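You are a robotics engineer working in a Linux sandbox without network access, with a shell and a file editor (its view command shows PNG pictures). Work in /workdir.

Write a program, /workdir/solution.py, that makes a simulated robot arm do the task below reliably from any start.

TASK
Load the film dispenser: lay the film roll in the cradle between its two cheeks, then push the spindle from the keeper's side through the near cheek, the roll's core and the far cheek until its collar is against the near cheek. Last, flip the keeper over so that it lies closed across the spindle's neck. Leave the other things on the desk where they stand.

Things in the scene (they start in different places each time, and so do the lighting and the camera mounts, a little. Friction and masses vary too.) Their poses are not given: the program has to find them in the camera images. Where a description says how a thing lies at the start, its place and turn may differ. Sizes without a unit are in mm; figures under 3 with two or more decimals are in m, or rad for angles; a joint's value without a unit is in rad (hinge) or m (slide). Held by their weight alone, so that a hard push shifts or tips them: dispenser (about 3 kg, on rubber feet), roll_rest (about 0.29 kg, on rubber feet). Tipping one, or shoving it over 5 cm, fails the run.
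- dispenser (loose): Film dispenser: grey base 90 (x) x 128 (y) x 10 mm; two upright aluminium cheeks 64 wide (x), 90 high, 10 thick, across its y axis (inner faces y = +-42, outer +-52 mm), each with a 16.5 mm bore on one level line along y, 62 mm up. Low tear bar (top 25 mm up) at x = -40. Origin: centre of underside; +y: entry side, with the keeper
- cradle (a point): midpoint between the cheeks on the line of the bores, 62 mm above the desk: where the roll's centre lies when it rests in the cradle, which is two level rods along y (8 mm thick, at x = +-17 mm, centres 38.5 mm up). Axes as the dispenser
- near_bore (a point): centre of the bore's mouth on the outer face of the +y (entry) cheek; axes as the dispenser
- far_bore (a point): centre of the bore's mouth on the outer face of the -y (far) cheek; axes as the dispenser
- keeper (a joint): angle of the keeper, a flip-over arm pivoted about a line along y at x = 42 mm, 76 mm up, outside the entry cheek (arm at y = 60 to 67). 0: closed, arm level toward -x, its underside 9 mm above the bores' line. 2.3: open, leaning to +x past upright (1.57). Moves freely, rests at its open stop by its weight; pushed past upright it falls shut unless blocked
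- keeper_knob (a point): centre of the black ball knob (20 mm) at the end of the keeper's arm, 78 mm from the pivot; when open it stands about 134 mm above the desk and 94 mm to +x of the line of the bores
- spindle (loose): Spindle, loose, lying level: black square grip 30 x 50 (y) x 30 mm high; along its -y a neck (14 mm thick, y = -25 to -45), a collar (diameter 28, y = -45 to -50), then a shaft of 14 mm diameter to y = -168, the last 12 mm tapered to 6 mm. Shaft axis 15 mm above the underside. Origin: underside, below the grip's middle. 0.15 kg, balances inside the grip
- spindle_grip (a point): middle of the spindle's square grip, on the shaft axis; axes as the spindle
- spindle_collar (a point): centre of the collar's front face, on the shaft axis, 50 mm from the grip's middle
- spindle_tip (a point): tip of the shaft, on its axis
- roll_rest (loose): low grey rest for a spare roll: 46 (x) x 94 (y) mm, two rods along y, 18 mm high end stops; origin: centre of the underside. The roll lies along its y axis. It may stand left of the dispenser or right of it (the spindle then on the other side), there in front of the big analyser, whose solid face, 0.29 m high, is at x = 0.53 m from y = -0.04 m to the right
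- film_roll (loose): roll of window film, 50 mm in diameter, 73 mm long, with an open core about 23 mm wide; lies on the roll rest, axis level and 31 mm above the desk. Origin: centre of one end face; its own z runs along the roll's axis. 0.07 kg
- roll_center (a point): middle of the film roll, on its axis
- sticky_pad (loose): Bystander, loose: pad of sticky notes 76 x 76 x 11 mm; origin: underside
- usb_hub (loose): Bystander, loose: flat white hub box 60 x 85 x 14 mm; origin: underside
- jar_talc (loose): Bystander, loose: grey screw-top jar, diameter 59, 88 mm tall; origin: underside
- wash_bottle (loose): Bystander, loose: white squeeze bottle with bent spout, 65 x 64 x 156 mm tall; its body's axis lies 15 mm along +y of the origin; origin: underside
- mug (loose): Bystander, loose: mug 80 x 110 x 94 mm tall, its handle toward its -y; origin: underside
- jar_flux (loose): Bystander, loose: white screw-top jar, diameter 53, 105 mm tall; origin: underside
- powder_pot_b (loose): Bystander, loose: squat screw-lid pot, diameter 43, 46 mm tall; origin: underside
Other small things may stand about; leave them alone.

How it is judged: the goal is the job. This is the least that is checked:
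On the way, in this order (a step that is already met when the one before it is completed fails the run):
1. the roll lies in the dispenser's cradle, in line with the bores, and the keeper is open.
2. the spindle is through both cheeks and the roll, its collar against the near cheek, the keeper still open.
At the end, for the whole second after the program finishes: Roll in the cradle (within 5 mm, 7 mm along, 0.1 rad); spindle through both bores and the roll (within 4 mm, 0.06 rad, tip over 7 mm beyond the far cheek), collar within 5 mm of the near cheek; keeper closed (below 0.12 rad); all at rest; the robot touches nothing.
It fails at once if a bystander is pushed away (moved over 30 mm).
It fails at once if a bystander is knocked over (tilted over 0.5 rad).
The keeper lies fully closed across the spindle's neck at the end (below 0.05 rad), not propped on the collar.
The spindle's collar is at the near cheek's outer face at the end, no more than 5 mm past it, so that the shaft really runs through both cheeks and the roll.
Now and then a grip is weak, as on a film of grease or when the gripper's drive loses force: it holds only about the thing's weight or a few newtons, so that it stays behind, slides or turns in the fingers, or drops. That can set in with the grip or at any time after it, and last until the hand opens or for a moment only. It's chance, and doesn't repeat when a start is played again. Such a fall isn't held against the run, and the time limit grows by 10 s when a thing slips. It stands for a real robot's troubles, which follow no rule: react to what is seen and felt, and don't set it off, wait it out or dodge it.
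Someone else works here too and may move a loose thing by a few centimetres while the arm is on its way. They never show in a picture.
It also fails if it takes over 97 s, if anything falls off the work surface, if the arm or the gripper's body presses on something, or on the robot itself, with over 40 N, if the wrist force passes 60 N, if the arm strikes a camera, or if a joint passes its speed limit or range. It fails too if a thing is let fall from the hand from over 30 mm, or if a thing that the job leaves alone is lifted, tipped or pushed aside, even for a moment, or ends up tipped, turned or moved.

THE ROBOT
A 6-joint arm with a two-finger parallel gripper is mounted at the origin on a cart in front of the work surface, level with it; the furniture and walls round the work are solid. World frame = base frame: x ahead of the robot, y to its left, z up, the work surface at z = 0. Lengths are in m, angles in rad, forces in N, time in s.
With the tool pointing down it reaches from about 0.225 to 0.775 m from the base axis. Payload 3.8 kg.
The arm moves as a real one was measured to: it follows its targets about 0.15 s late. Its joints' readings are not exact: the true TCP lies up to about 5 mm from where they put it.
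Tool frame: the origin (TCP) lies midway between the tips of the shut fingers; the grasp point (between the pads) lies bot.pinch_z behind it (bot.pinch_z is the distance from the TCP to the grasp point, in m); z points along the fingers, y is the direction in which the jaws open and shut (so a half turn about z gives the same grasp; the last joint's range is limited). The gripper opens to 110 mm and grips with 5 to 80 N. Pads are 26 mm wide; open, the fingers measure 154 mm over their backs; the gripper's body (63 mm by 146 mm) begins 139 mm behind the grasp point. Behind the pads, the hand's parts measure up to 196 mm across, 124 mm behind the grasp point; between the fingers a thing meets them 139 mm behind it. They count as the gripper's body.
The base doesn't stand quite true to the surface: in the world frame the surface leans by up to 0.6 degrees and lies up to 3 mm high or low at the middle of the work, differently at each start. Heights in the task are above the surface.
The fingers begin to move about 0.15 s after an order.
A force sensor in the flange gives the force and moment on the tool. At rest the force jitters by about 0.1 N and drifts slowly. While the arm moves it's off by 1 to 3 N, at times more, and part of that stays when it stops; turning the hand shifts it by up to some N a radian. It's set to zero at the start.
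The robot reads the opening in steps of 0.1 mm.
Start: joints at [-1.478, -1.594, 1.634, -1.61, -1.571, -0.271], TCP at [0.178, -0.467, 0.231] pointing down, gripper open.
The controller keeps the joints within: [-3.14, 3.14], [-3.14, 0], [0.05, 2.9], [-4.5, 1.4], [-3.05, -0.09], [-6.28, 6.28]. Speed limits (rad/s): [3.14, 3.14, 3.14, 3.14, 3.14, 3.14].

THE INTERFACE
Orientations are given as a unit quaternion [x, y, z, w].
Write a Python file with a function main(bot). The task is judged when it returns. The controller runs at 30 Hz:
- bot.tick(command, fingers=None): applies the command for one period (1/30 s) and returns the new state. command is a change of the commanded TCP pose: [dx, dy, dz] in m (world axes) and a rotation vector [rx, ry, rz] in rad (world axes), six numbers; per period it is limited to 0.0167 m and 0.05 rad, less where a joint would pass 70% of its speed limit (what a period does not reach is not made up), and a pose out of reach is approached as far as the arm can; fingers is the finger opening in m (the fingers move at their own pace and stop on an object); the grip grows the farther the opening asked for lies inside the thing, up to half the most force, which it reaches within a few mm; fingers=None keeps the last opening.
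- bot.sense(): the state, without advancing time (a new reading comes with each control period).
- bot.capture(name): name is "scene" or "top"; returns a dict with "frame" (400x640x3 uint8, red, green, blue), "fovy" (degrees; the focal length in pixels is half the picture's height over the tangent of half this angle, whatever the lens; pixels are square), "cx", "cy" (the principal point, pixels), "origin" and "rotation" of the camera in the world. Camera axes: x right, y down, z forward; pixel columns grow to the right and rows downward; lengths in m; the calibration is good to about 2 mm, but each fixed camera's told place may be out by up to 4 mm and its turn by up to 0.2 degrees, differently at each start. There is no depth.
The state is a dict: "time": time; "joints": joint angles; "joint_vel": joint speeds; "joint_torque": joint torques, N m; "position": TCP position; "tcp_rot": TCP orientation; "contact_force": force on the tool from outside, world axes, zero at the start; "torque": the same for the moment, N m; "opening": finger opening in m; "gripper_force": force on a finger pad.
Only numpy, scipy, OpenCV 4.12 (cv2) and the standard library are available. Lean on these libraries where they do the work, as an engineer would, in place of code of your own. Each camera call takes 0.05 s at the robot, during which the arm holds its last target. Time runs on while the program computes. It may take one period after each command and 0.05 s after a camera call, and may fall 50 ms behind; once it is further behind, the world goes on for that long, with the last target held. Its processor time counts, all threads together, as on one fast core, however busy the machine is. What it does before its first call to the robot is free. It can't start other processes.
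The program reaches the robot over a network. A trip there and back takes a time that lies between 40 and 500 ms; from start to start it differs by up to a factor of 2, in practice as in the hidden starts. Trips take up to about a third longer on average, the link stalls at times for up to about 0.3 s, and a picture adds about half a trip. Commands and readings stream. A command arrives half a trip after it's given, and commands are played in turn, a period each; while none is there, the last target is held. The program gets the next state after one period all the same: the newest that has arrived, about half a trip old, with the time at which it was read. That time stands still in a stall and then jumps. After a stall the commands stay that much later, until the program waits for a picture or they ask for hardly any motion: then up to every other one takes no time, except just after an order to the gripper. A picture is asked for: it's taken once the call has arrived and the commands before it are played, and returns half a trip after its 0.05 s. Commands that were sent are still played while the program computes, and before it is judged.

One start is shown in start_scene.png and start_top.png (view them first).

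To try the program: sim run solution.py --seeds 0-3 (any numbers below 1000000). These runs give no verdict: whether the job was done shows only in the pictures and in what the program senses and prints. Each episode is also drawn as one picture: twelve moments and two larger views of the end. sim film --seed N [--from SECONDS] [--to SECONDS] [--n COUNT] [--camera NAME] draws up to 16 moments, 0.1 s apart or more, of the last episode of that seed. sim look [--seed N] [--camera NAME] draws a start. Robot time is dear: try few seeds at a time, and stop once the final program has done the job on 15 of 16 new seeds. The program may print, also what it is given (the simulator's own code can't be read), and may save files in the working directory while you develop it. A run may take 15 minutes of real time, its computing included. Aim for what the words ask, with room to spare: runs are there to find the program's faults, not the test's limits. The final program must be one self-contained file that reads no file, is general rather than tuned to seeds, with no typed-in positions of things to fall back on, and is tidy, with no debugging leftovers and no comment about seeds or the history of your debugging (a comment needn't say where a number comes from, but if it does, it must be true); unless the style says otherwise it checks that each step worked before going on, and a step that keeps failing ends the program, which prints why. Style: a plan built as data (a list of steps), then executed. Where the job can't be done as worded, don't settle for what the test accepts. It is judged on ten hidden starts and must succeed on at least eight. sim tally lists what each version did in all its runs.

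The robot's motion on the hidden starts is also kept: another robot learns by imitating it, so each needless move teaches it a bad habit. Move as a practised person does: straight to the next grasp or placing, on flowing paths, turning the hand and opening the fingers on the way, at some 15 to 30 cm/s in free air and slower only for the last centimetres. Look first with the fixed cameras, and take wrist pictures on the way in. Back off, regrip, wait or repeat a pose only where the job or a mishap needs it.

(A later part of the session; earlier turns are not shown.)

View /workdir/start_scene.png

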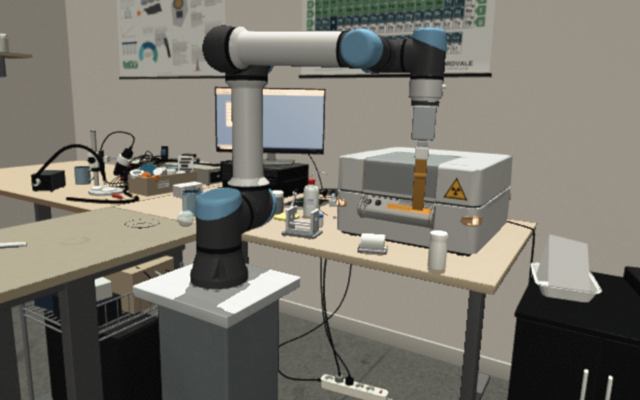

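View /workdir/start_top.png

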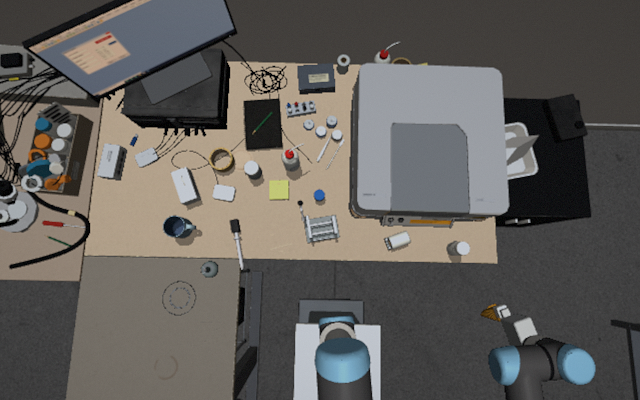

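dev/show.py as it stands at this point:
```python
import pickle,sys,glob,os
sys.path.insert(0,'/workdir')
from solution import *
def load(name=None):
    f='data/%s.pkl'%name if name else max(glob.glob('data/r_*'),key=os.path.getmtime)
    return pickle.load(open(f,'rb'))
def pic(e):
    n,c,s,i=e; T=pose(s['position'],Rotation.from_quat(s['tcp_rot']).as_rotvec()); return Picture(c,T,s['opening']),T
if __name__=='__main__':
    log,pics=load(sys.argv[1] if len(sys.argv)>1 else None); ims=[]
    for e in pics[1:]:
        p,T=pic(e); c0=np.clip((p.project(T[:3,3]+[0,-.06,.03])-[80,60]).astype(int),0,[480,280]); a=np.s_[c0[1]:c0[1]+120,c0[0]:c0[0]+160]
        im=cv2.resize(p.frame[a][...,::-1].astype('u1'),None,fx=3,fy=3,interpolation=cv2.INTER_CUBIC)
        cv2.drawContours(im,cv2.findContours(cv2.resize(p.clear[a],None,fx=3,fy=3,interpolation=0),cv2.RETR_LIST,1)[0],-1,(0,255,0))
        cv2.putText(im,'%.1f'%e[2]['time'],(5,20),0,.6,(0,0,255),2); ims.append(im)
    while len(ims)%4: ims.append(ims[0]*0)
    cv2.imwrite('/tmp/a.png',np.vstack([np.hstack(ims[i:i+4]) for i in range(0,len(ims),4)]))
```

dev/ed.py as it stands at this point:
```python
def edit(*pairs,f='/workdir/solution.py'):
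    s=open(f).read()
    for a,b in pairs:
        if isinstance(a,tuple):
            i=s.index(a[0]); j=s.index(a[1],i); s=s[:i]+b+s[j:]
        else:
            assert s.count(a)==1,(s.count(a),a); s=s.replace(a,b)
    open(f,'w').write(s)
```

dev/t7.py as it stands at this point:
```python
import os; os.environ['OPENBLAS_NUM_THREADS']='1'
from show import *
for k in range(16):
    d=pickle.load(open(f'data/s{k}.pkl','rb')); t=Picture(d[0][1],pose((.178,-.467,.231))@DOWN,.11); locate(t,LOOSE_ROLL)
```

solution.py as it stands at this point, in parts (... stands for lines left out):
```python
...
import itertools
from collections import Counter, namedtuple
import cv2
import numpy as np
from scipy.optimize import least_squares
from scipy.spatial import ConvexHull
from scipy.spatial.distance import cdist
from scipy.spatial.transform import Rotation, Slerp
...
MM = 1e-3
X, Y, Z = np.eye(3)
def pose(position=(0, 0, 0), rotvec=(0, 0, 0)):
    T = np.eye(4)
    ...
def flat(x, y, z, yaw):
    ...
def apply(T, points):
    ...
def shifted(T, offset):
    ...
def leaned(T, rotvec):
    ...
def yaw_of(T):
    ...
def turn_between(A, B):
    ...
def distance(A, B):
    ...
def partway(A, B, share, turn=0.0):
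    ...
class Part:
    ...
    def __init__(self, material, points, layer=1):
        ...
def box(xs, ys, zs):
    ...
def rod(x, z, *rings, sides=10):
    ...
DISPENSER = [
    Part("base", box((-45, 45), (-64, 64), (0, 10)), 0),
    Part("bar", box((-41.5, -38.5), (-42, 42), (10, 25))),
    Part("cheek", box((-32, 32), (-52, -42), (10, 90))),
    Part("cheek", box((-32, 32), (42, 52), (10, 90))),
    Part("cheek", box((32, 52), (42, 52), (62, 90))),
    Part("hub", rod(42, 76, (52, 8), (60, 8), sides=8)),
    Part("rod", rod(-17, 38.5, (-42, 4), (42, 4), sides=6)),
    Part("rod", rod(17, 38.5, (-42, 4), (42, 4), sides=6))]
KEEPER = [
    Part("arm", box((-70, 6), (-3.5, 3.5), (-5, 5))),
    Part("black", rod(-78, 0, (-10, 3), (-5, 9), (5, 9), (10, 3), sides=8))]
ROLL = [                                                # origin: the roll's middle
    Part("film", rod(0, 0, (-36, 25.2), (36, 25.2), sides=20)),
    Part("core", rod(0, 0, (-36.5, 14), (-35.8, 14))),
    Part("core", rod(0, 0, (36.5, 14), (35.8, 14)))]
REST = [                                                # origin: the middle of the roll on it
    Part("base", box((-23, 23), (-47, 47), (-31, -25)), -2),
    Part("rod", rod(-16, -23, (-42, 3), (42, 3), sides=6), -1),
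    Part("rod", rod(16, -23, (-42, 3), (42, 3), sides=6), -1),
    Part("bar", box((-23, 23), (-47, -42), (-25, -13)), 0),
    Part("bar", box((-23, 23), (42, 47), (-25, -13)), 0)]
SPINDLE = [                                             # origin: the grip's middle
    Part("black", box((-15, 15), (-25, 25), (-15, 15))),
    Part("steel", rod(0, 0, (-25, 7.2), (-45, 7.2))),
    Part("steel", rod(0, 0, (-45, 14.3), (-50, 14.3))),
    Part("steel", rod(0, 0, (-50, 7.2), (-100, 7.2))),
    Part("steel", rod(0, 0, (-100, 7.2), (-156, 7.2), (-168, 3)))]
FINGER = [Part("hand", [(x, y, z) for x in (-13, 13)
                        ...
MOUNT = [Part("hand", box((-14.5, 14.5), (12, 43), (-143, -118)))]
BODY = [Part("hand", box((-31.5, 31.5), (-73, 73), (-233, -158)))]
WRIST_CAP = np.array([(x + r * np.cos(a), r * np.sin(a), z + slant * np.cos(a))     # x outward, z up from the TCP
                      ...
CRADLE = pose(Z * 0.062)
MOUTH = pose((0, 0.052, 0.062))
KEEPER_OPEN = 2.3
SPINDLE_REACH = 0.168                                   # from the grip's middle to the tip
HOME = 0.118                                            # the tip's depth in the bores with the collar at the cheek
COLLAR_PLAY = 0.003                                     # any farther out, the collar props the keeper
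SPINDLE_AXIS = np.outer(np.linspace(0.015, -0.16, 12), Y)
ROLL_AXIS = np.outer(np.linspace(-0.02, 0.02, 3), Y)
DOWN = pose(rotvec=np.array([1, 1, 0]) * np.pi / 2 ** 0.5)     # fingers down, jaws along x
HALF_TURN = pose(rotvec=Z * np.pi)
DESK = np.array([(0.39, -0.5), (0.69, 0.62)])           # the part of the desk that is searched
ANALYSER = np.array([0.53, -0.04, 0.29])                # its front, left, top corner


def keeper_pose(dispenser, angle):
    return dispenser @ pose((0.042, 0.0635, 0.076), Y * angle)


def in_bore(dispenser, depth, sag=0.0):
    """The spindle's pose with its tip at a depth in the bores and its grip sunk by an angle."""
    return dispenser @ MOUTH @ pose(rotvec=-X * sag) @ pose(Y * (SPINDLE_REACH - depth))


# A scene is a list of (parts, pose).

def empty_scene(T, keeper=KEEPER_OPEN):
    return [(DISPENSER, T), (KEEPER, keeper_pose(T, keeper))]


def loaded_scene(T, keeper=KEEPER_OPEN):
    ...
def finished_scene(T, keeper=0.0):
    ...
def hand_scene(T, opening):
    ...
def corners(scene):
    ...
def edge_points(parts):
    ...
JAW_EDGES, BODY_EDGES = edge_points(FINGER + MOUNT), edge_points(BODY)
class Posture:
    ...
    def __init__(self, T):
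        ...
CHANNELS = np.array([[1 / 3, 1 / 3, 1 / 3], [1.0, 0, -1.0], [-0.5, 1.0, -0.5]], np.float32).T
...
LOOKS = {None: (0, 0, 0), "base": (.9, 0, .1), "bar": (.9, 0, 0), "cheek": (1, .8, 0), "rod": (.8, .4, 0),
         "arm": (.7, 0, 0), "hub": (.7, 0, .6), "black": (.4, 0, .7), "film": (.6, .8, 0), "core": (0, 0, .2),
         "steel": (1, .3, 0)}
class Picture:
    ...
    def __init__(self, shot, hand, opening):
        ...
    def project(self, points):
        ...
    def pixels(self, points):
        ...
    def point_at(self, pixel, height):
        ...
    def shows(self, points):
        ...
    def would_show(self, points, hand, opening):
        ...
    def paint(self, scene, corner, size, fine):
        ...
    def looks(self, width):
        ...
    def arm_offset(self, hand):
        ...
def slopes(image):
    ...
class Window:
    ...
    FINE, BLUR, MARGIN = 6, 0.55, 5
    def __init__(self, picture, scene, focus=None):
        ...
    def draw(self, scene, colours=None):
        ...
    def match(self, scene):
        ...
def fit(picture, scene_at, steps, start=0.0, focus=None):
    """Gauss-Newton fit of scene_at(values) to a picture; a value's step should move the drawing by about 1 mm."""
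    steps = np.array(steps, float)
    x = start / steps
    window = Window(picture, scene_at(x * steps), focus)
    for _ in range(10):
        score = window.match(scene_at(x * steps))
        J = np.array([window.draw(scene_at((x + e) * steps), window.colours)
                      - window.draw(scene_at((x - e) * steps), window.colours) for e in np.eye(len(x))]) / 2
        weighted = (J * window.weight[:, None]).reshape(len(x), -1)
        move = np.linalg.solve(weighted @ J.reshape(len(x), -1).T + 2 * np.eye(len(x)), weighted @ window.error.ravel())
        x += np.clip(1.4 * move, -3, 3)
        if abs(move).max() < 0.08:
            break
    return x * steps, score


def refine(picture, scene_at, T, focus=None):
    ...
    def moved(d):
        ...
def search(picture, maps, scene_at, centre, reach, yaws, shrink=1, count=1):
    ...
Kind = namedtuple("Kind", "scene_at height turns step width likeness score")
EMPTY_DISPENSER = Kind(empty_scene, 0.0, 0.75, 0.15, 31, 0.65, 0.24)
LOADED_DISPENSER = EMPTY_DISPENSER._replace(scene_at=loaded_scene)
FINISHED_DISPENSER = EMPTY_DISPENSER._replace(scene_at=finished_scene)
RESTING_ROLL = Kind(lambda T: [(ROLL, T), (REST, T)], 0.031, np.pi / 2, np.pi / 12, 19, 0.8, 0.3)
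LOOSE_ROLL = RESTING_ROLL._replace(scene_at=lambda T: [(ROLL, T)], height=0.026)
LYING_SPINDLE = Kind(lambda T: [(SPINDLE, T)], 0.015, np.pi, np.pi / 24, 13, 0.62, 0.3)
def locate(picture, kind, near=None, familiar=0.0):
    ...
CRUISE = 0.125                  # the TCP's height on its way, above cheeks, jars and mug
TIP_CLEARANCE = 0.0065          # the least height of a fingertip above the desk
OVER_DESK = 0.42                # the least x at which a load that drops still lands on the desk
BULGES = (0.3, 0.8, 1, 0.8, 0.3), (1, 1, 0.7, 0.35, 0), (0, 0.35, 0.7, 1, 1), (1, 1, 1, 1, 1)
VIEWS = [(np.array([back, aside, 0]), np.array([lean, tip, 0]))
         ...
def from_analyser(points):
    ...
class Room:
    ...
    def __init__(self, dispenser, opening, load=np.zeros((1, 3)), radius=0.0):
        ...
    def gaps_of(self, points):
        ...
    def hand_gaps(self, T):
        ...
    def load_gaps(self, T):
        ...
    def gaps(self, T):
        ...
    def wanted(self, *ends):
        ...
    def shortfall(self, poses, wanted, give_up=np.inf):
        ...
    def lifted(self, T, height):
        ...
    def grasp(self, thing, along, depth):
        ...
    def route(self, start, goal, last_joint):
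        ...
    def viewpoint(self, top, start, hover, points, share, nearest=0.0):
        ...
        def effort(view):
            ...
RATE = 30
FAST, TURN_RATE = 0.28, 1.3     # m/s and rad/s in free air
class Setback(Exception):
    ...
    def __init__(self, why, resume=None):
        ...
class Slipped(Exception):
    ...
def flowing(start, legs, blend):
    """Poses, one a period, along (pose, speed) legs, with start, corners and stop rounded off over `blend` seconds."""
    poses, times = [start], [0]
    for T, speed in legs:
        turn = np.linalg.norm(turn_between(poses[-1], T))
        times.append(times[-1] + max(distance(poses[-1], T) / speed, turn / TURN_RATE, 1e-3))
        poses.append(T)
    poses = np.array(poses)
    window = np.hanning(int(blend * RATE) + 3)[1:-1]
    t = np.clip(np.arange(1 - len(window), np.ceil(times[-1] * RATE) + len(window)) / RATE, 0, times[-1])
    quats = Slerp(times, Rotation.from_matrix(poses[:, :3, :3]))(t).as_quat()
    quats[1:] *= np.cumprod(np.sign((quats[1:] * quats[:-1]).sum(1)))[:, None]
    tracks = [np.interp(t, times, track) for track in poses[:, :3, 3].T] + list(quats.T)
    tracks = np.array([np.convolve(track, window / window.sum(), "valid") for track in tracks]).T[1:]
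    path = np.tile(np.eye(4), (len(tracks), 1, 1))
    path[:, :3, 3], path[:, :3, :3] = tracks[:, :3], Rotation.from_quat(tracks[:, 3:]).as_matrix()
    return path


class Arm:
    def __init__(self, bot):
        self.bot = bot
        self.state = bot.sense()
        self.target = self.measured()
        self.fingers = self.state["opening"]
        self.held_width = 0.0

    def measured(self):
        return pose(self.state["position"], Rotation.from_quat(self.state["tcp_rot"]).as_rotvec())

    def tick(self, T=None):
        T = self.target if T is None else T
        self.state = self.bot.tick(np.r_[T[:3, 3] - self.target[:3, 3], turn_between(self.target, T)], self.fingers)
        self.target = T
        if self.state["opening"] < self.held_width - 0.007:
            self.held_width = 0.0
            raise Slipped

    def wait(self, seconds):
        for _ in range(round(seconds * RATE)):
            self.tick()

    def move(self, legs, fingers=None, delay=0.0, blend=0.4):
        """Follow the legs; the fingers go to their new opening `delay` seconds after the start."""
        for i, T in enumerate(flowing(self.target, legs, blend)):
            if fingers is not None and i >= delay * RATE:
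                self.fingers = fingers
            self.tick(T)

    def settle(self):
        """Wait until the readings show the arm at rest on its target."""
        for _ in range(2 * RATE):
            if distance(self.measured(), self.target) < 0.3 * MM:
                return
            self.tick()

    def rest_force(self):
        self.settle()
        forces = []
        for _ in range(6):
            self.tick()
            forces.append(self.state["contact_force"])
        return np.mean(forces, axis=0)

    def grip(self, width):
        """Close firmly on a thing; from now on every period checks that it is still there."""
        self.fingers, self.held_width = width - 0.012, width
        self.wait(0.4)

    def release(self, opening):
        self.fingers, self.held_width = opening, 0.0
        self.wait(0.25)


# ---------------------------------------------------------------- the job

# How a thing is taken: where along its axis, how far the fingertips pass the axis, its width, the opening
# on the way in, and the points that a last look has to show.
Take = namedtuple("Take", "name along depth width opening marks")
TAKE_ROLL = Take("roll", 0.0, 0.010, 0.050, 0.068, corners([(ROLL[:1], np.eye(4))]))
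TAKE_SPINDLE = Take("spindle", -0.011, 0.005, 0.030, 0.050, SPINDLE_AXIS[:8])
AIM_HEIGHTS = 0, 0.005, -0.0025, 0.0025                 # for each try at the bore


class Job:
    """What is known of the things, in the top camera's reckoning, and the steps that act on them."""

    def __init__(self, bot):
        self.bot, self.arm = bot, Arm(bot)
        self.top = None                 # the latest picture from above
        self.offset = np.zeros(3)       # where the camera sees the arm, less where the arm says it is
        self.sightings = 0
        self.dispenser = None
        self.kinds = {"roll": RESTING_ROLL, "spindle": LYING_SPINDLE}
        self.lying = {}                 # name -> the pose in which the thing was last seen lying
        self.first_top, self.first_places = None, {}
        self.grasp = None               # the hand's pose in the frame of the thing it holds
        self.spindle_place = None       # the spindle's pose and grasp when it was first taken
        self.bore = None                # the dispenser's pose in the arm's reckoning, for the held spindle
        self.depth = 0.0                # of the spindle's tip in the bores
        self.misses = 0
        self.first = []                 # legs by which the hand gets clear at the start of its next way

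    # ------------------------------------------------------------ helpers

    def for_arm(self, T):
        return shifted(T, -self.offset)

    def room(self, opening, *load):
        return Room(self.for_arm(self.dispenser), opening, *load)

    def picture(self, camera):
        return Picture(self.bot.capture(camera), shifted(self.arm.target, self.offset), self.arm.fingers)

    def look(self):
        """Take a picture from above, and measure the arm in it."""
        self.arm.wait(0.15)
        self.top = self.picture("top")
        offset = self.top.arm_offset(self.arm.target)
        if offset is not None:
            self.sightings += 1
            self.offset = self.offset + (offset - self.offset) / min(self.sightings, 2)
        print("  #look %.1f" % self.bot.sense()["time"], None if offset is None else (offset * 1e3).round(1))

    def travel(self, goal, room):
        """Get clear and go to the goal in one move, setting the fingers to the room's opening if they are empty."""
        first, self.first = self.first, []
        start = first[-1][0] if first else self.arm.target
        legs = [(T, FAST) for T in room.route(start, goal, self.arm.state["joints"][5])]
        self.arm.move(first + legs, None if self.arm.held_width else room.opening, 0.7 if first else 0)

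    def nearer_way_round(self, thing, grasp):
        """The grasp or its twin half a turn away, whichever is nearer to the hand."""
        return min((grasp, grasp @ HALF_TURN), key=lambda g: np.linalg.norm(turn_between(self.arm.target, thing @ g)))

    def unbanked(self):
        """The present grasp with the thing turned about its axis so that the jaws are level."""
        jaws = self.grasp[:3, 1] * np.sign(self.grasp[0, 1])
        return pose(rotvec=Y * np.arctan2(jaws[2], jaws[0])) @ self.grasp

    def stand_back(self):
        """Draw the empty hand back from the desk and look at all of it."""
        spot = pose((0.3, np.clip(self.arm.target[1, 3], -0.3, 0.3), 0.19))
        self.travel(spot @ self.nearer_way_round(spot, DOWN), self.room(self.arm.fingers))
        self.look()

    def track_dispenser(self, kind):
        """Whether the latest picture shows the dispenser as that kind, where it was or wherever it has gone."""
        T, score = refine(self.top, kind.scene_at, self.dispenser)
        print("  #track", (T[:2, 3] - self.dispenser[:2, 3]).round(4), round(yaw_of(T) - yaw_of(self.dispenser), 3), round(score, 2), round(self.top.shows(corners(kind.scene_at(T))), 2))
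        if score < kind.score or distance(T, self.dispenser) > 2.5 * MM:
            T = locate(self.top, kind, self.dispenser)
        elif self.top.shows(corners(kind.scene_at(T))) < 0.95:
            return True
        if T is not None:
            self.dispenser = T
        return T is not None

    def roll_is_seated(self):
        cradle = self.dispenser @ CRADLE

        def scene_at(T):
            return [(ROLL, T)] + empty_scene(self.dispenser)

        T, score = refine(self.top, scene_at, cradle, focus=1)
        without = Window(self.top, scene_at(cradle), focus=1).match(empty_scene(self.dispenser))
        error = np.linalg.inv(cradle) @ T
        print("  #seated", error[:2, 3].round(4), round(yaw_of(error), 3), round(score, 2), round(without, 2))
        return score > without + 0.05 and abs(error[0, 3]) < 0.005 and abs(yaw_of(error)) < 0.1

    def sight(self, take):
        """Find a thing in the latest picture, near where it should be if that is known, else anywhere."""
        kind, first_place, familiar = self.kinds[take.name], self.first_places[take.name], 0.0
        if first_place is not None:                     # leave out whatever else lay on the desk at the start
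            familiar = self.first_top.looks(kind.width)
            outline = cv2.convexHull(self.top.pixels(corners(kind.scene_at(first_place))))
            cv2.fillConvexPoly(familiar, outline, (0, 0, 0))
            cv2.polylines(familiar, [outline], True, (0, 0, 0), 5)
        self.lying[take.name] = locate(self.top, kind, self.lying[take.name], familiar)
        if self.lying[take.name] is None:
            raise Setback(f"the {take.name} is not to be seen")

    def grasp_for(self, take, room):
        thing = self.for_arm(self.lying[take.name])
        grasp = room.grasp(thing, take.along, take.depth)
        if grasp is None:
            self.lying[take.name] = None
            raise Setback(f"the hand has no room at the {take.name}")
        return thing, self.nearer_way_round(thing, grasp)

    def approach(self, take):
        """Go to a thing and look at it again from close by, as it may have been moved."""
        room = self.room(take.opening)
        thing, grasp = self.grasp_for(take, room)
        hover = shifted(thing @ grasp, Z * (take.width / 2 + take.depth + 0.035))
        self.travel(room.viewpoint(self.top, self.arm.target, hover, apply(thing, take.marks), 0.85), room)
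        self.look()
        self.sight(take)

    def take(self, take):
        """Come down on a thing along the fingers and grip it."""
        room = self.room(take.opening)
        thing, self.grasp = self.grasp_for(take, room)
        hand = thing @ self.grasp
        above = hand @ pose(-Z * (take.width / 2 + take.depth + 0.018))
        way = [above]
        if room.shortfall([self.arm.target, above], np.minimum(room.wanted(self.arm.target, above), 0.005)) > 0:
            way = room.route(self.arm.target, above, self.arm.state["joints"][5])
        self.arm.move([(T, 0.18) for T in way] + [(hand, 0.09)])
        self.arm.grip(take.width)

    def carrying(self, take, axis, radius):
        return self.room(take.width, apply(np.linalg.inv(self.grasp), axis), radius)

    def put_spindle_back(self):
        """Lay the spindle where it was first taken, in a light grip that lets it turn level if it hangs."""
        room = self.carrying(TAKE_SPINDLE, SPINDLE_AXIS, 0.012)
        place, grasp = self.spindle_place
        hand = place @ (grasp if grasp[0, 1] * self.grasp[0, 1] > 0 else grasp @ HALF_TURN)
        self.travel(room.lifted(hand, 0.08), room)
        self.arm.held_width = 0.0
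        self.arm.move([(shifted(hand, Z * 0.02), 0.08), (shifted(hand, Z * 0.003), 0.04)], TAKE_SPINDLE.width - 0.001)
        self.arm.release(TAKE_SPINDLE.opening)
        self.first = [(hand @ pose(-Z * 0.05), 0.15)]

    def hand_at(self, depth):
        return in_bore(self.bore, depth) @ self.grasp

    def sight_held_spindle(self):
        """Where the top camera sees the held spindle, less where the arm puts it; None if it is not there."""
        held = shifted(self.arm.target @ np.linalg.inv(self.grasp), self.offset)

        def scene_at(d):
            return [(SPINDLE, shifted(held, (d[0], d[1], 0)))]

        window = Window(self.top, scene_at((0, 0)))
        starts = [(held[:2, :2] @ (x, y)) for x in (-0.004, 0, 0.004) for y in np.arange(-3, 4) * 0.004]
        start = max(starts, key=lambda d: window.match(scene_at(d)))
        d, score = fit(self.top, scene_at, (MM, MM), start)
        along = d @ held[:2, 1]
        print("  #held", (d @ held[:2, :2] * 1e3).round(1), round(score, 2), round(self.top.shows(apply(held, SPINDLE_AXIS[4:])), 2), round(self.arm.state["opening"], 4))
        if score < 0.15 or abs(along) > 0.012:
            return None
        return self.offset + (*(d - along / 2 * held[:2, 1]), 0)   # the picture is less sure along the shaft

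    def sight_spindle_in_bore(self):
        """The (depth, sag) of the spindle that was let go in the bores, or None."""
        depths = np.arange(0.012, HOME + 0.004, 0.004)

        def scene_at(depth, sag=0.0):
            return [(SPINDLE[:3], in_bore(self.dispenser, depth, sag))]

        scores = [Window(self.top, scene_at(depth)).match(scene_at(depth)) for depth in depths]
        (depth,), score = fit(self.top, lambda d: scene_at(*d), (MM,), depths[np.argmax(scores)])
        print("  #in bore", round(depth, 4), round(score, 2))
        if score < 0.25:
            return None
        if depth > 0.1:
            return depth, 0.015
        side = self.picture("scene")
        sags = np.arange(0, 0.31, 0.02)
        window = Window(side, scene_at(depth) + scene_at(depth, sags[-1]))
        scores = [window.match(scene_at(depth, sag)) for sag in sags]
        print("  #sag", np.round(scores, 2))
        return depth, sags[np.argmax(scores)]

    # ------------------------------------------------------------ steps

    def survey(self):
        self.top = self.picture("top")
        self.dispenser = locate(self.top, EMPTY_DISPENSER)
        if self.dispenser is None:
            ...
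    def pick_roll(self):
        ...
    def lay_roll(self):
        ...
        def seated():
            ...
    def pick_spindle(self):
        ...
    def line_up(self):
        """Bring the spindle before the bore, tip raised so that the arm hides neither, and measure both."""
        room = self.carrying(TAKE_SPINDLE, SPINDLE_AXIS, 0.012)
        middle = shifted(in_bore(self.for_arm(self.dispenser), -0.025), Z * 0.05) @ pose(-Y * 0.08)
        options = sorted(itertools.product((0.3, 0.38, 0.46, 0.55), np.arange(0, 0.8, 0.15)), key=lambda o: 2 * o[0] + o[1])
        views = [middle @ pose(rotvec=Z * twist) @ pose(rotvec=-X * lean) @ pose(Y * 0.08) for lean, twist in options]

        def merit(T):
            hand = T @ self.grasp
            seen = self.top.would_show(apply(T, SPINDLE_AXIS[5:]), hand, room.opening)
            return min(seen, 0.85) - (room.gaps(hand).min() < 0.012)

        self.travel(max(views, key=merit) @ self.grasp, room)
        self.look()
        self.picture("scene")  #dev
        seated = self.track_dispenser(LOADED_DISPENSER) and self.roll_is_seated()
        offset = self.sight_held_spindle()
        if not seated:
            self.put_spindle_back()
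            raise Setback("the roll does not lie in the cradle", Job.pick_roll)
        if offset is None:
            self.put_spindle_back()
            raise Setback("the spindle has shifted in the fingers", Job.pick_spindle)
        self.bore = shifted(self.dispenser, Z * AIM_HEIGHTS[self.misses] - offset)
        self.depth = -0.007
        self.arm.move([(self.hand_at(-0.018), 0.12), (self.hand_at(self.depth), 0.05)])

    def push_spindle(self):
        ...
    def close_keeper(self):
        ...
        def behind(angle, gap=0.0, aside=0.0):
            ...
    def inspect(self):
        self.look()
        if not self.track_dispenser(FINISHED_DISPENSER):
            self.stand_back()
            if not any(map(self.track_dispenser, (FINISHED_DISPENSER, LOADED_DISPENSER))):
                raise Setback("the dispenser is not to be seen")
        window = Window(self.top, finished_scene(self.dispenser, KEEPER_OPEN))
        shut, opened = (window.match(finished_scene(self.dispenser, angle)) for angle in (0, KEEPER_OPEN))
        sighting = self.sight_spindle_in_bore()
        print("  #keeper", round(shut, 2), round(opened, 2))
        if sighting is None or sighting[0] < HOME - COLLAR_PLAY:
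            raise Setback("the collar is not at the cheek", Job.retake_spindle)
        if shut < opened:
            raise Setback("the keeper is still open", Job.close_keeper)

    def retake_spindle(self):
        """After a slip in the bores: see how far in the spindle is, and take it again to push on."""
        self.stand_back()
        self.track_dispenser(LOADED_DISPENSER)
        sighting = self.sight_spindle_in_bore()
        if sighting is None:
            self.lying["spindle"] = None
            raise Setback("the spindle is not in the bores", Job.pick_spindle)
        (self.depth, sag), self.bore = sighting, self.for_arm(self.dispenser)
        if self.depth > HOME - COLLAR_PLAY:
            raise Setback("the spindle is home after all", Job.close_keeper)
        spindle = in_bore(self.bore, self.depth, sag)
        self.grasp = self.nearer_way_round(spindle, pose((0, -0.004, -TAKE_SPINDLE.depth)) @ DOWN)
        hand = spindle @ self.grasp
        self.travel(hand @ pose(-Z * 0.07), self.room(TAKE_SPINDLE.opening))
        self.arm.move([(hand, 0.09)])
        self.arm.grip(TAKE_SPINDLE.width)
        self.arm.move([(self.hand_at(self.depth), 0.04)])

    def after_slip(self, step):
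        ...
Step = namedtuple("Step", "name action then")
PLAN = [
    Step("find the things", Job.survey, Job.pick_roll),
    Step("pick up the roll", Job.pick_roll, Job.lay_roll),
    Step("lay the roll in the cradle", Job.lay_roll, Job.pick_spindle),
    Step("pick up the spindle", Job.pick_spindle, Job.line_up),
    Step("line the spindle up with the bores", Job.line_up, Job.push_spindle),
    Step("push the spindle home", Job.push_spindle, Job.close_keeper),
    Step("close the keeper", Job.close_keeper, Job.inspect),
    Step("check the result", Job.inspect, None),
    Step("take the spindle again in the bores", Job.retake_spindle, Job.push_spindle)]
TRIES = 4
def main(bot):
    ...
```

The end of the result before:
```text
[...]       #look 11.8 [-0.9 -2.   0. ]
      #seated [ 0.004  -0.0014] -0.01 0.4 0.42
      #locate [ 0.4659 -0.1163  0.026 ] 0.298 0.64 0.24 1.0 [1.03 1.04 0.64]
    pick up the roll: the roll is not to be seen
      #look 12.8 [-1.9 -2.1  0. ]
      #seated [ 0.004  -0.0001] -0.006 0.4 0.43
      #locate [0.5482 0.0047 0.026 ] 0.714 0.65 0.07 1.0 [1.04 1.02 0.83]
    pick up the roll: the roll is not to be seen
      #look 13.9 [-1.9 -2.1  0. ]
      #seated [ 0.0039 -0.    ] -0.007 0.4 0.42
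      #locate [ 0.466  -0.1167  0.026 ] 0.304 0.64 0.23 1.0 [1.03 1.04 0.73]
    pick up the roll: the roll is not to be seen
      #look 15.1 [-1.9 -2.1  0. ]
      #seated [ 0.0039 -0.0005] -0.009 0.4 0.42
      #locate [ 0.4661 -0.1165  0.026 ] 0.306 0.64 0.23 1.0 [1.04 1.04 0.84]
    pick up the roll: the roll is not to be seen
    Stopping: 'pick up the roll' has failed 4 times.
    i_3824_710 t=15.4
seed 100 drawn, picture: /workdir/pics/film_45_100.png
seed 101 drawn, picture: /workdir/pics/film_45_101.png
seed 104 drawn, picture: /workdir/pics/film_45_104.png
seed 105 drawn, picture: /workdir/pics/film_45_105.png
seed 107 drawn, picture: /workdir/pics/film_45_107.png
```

```bash
cd /workdir; python3 - <<'E'
import sys; sys.path.insert(0,'dev')
from show import *
ims=[]
for n in ('i_3771_939','i_3824_710'):
    log,pics=load(n); p,T=pic(pics[-1]); c=p.pixels(np.array([.5,.12,0]))
    ims.append(cv2.resize(p.frame[c[1]-50:c[1]+50,c[0]-110:c[0]+110,::-1].astype('u1'),None,fx=6,fy=6,interpolation=cv2.INTER_CUBIC))
cv2.imwrite('/tmp/b.png',np.vstack(ims))
E
sim film --seed 107 --from 7.2 --to 10 --n 8 --camera top
```

View /tmp/b.png

View /workdir/pics/film_45_100.png

View /workdir/pics/film_45_107.png

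```text
picture: /workdir/pics/part_2_107.png
```

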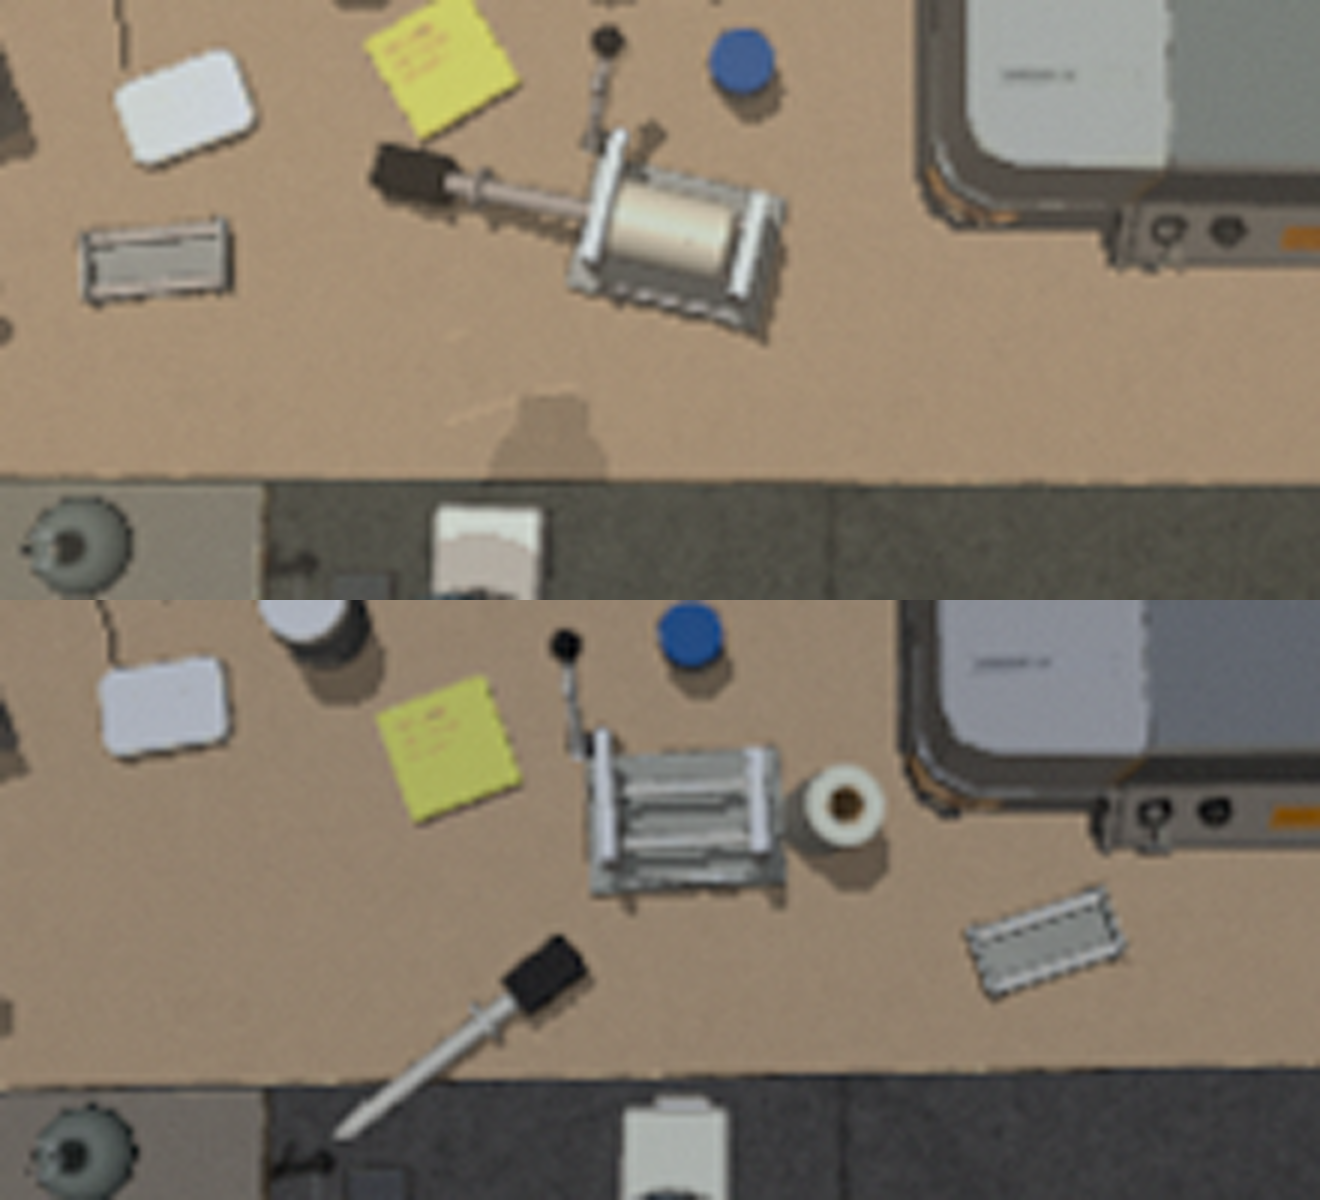

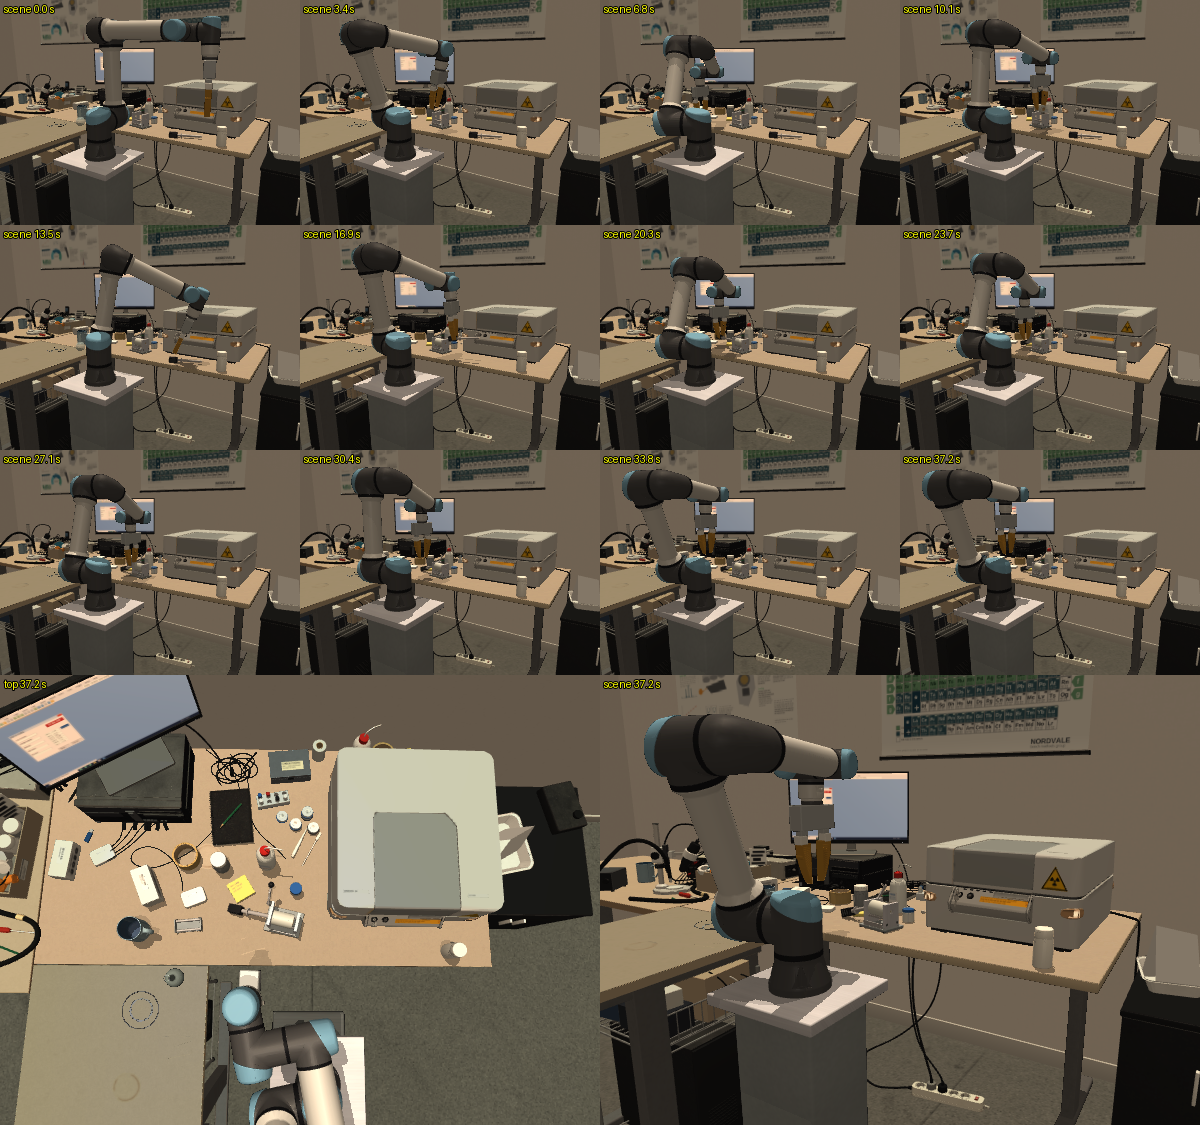

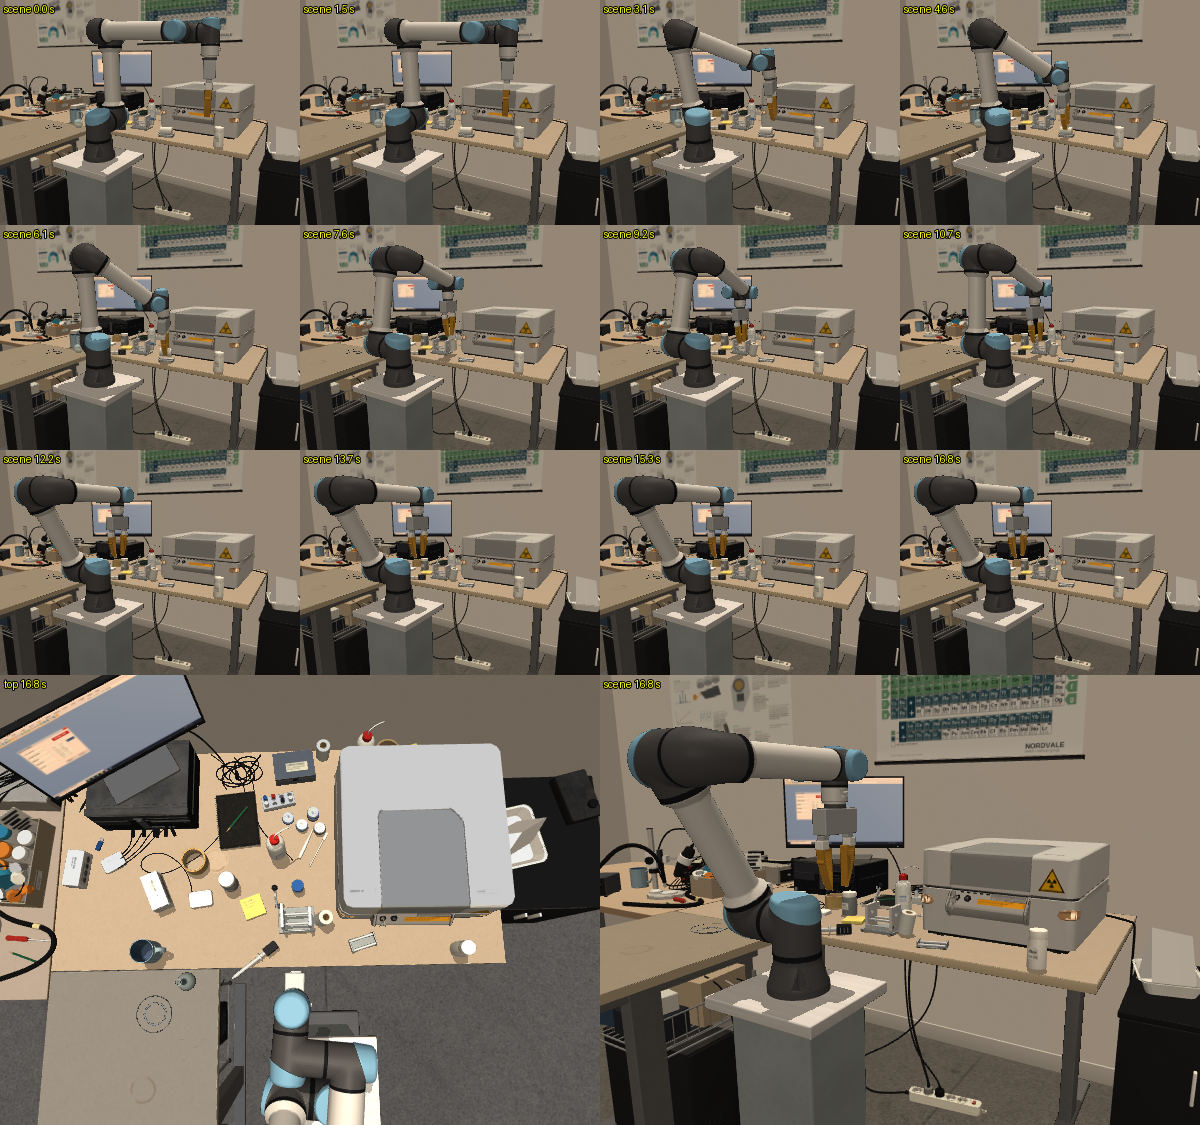

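```bash
cd /workdir; python3 - <<'E'
import sys; sys.path.insert(0,'dev')
from ed import edit
edit(
(('def in_bore(','# A scene is'),'''def in_bore(dispenser, depth, sag=0.0, swing=0.0):
    """The spindle's pose with its tip at a depth in the bores, its grip sunk and swung aside by angles."""
    return dispenser @ MOUTH @ pose(rotvec=(-sag, 0, swing)) @ pose(Y * (SPINDLE_REACH - depth))


def natural_sag(depth):
    """How far a spindle that is let go tilts: until it binds in the near bore, unless the far one holds it."""
    return 0.24 if depth < 0.097 else 0.015


'''),
(('    def sight_spindle_in_bore','    # ------------------------------------------------------------ steps'),'''    def sight_spindle_in_bore(self, keeper, depths, swings=(0.0,)):
        """The (depth, swing) of the spindle that was let go in the bores, or None."""
        around = loaded_scene(self.dispenser, keeper)

        def scene_at(place, sag=None):
            sag = natural_sag(place[0]) if sag is None else sag
            return [(SPINDLE[:3], in_bore(self.dispenser, place[0], sag, place[1]))] + around

        window = Window(self.top, scene_at((depths[0], 0))[:1] + scene_at((depths[-1], 0)), focus=2)
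        start = max(itertools.product(depths, swings), key=lambda place: window.match(scene_at(place)))
        place, score = fit(self.top, lambda place: scene_at(place, natural_sag(start[0])), (MM, 0.01), start, focus=1)
        without = Window(self.top, scene_at(place), focus=1).match(around)
        print("  #in bore", place.round(4), round(score, 2), round(without, 2))
        return place if score > max(without + 0.05, 0.2) else None

    def sight_sag(self, depth, swing):
        """The tilt of the spindle in the bores, from the side if the camera there can see its grip."""
        guess = natural_sag(depth)
        if guess < 0.1:
            return guess
        side, sags = self.picture("scene"), np.arange(0.04, 0.35, 0.02)
        scenes = [[(SPINDLE[:3], in_bore(self.dispenser, depth, sag, swing))] for sag in sags]
        window = Window(side, scenes[0] + scenes[-1])
        scores = np.array([window.match(scene) for scene in scenes])
        print("  #sag", scores.round(2), side.shows(corners(scenes[-1])))
        return sags[scores.argmax()] if scores.max() > 0.2 and side.shows(corners(scenes[-1])) > 0.7 else guess

'''),
('''        sighting = self.sight_spindle_in_bore()
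        print("  #keeper", round(shut, 2), round(opened, 2))
        if sighting is None or sighting[0] < HOME - COLLAR_PLAY:
''','''        self.keeper = 0.0 if shut > opened else KEEPER_OPEN
        place = self.sight_spindle_in_bore(self.keeper, np.arange(HOME - 0.012, HOME + 0.003, 0.002))
        print("  #keeper", round(shut, 2), round(opened, 2))
        if place is None or place[0] < HOME - COLLAR_PLAY:
'''),
("        if shut < opened:\n","        if self.keeper:\n"),
("        self.misses = 0\n","        self.misses = 0\n        self.keeper = KEEPER_OPEN\n"),
(('''        sighting = self.sight_spindle_in_bore()
        if sighting is None:''','''        self.grasp = self.nearer_way_round(spindle'''),'''        place = self.sight_spindle_in_bore(self.keeper, np.arange(0.008, HOME + 0.003, 0.005), (-0.07, 0, 0.07))
        if place is None:
            self.lying["spindle"] = None
            raise Setback("the spindle is not in the bores", Job.pick_spindle)
        self.depth, swing = place
        if self.depth > HOME - COLLAR_PLAY:
            raise Setback("the spindle is home after all", Job.close_keeper if self.keeper else Job.inspect)
        self.bore = shifted(self.dispenser, -self.bore_offset)
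        spindle = in_bore(self.bore, self.depth, self.sight_sag(self.depth, swing), swing)
'''),
('''        self.bore = shifted(self.dispenser, Z * AIM_HEIGHTS[self.misses] - offset)
''','''        self.bore_offset = offset
        self.bore = shifted(self.dispenser, Z * AIM_HEIGHTS[self.misses] - offset)
'''),
("        self.depth = 0.0  ","        self.bore_offset = None         # as `offset`, measured on the held spindle before the bore\n        self.depth = 0.0  "),
("    x = start / steps\n","    x = np.divide(start, steps)\n"),
('''        self.grasp = self.nearer_way_round(spindle, pose((0, -0.004, -TAKE_SPINDLE.depth)) @ DOWN)
        hand = spindle @ self.grasp
''','''        grasp = pose(-Y * 0.004) @ DOWN
        self.grasp = self.nearer_way_round(spindle, shifted(grasp, -Z * np.clip(spindle[2, 3] - 0.018, 0, 0.009)))
        hand = spindle @ self.grasp
'''),
)
E
cat > dev/t9.py <<'E'
import os; os.environ['OPENBLAS_NUM_THREADS']='1'
from show import *
import time
def job(log,pics,i=-1):
    j=Job.__new__(Job); j.top,_=pic([e for e in pics if e[0]=='top'][i]); j.dispenser=None; return j
for f in sorted(glob.glob('data/r_*'))+['data/i_3771_939.pkl']:
    log,pics=pickle.load(open(f,'rb'))
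    if log[-1][2]['time']<25 or '3967' in f: continue
    j=job(log,pics); print(f); 
    import io,contextlib
    with contextlib.redirect_stdout(io.StringIO()): D=locate(j.top,FINISHED_DISPENSER if 'r_' in f else LOADED_DISPENSER,locate(pic(pics[0])[0],EMPTY_DISPENSER))
    if D is None: continue
    j.dispenser=D; t=time.process_time()
    if 'r_' in f: j.sight_spindle_in_bore(0,np.arange(HOME-.012,HOME+.003,.002))
    j.sight_spindle_in_bore(0 if 'r_' in f else 2.3,np.arange(0.008,HOME+.003,.005),(-.07,0,.07))
    j=job(log,pics,0); j.dispenser=D; j.sight_spindle_in_bore(2.3,np.arange(0.008,HOME+.003,.005),(-.07,0,.07))
print(time.process_time()-t)
E
python3 dev/t9.py | paste - - - - | sed 's/#in bore//g'
```

```text
data/r_3588_570.pkl	   [0.1182 0.0227] 0.52 0.5	   [0.1182 0.0227] 0.52 0.5	   [ 0.1076 -0.0048] 0.57 0.52
data/r_3684_1040.pkl	   [ 0.1181 -0.0026] 0.52 0.51	   [ 0.1181 -0.0026] 0.52 0.51	   [ 0.0221 -0.0796] 0.01 0.0
data/r_3733_864.pkl	   [0.1168 0.0023] 0.52 0.46	   [0.117  0.0021] 0.51 0.46	   [0.1157 0.0954] 0.2 0.18
data/r_3771_939.pkl	   [0.1178 0.0038] 0.51 0.5	   [0.1178 0.0038] 0.51 0.5	   [0.1133 0.0763] 0.5 0.53
data/r_3773_752.pkl	   [0.1177 0.0025] 0.46 0.45	   [0.1177 0.0025] 0.46 0.45	   [0.1085 0.0378] 0.44 0.47
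data/r_3808_722.pkl	   [ 0.1183 -0.0027] 0.5 0.47	   [ 0.1183 -0.0027] 0.5 0.47	   [ 0.0459 -0.0495] 0.01 0.0
data/r_3809_961.pkl	   [0.1182 0.0079] 0.48 0.43	   [0.1182 0.0079] 0.48 0.43	   [ 0.1051 -0.0322] 0.48 0.49
data/r_3824_710.pkl	   [0.1181 0.0006] 0.52 0.51	   [0.1181 0.0006] 0.52 0.51	   [ 0.1087 -0.0532] 0.33 0.45
data/r_3831_593.pkl	   [0.1173 0.0038] 0.46 0.47	   [0.1173 0.0038] 0.46 0.47	   [0.1095 0.0152] 0.42 0.48
data/r_3932_1038.pkl	   [ 0.1165 -0.0036] 0.52 0.53	   [ 0.1166 -0.0051] 0.52 0.53	   [ 0.1108 -0.0163] 0.19 0.21
data/r_3959_658.pkl	   [0.1174 0.0095] 0.49 0.38	   [0.1174 0.0095] 0.49 0.38	   [0.1078 0.0664] 0.37 0.4
data/r_4057_729.pkl	   [0.1182 0.0101] 0.5 0.49	   [0.1182 0.0101] 0.5 0.49	   [0.1078 0.0353] 0.56 0.63
data/r_4115_894.pkl	   [ 0.1178 -0.0025] 0.53 0.5	   [ 0.1178 -0.0025] 0.53 0.5	   [0.0173 0.0614] 0.03 0.0
data/r_4131_892.pkl	   [0.1176 0.0016] 0.5 0.5	   [0.1176 0.0016] 0.5 0.5	   [ 0.0082 -0.0718] 0.01 0.0
data/i_3771_939.pkl	   [0.0469 0.0046] 0.38 0.0	   [0.113  0.0569] 0.5 0.54	0.7785247220000002
```

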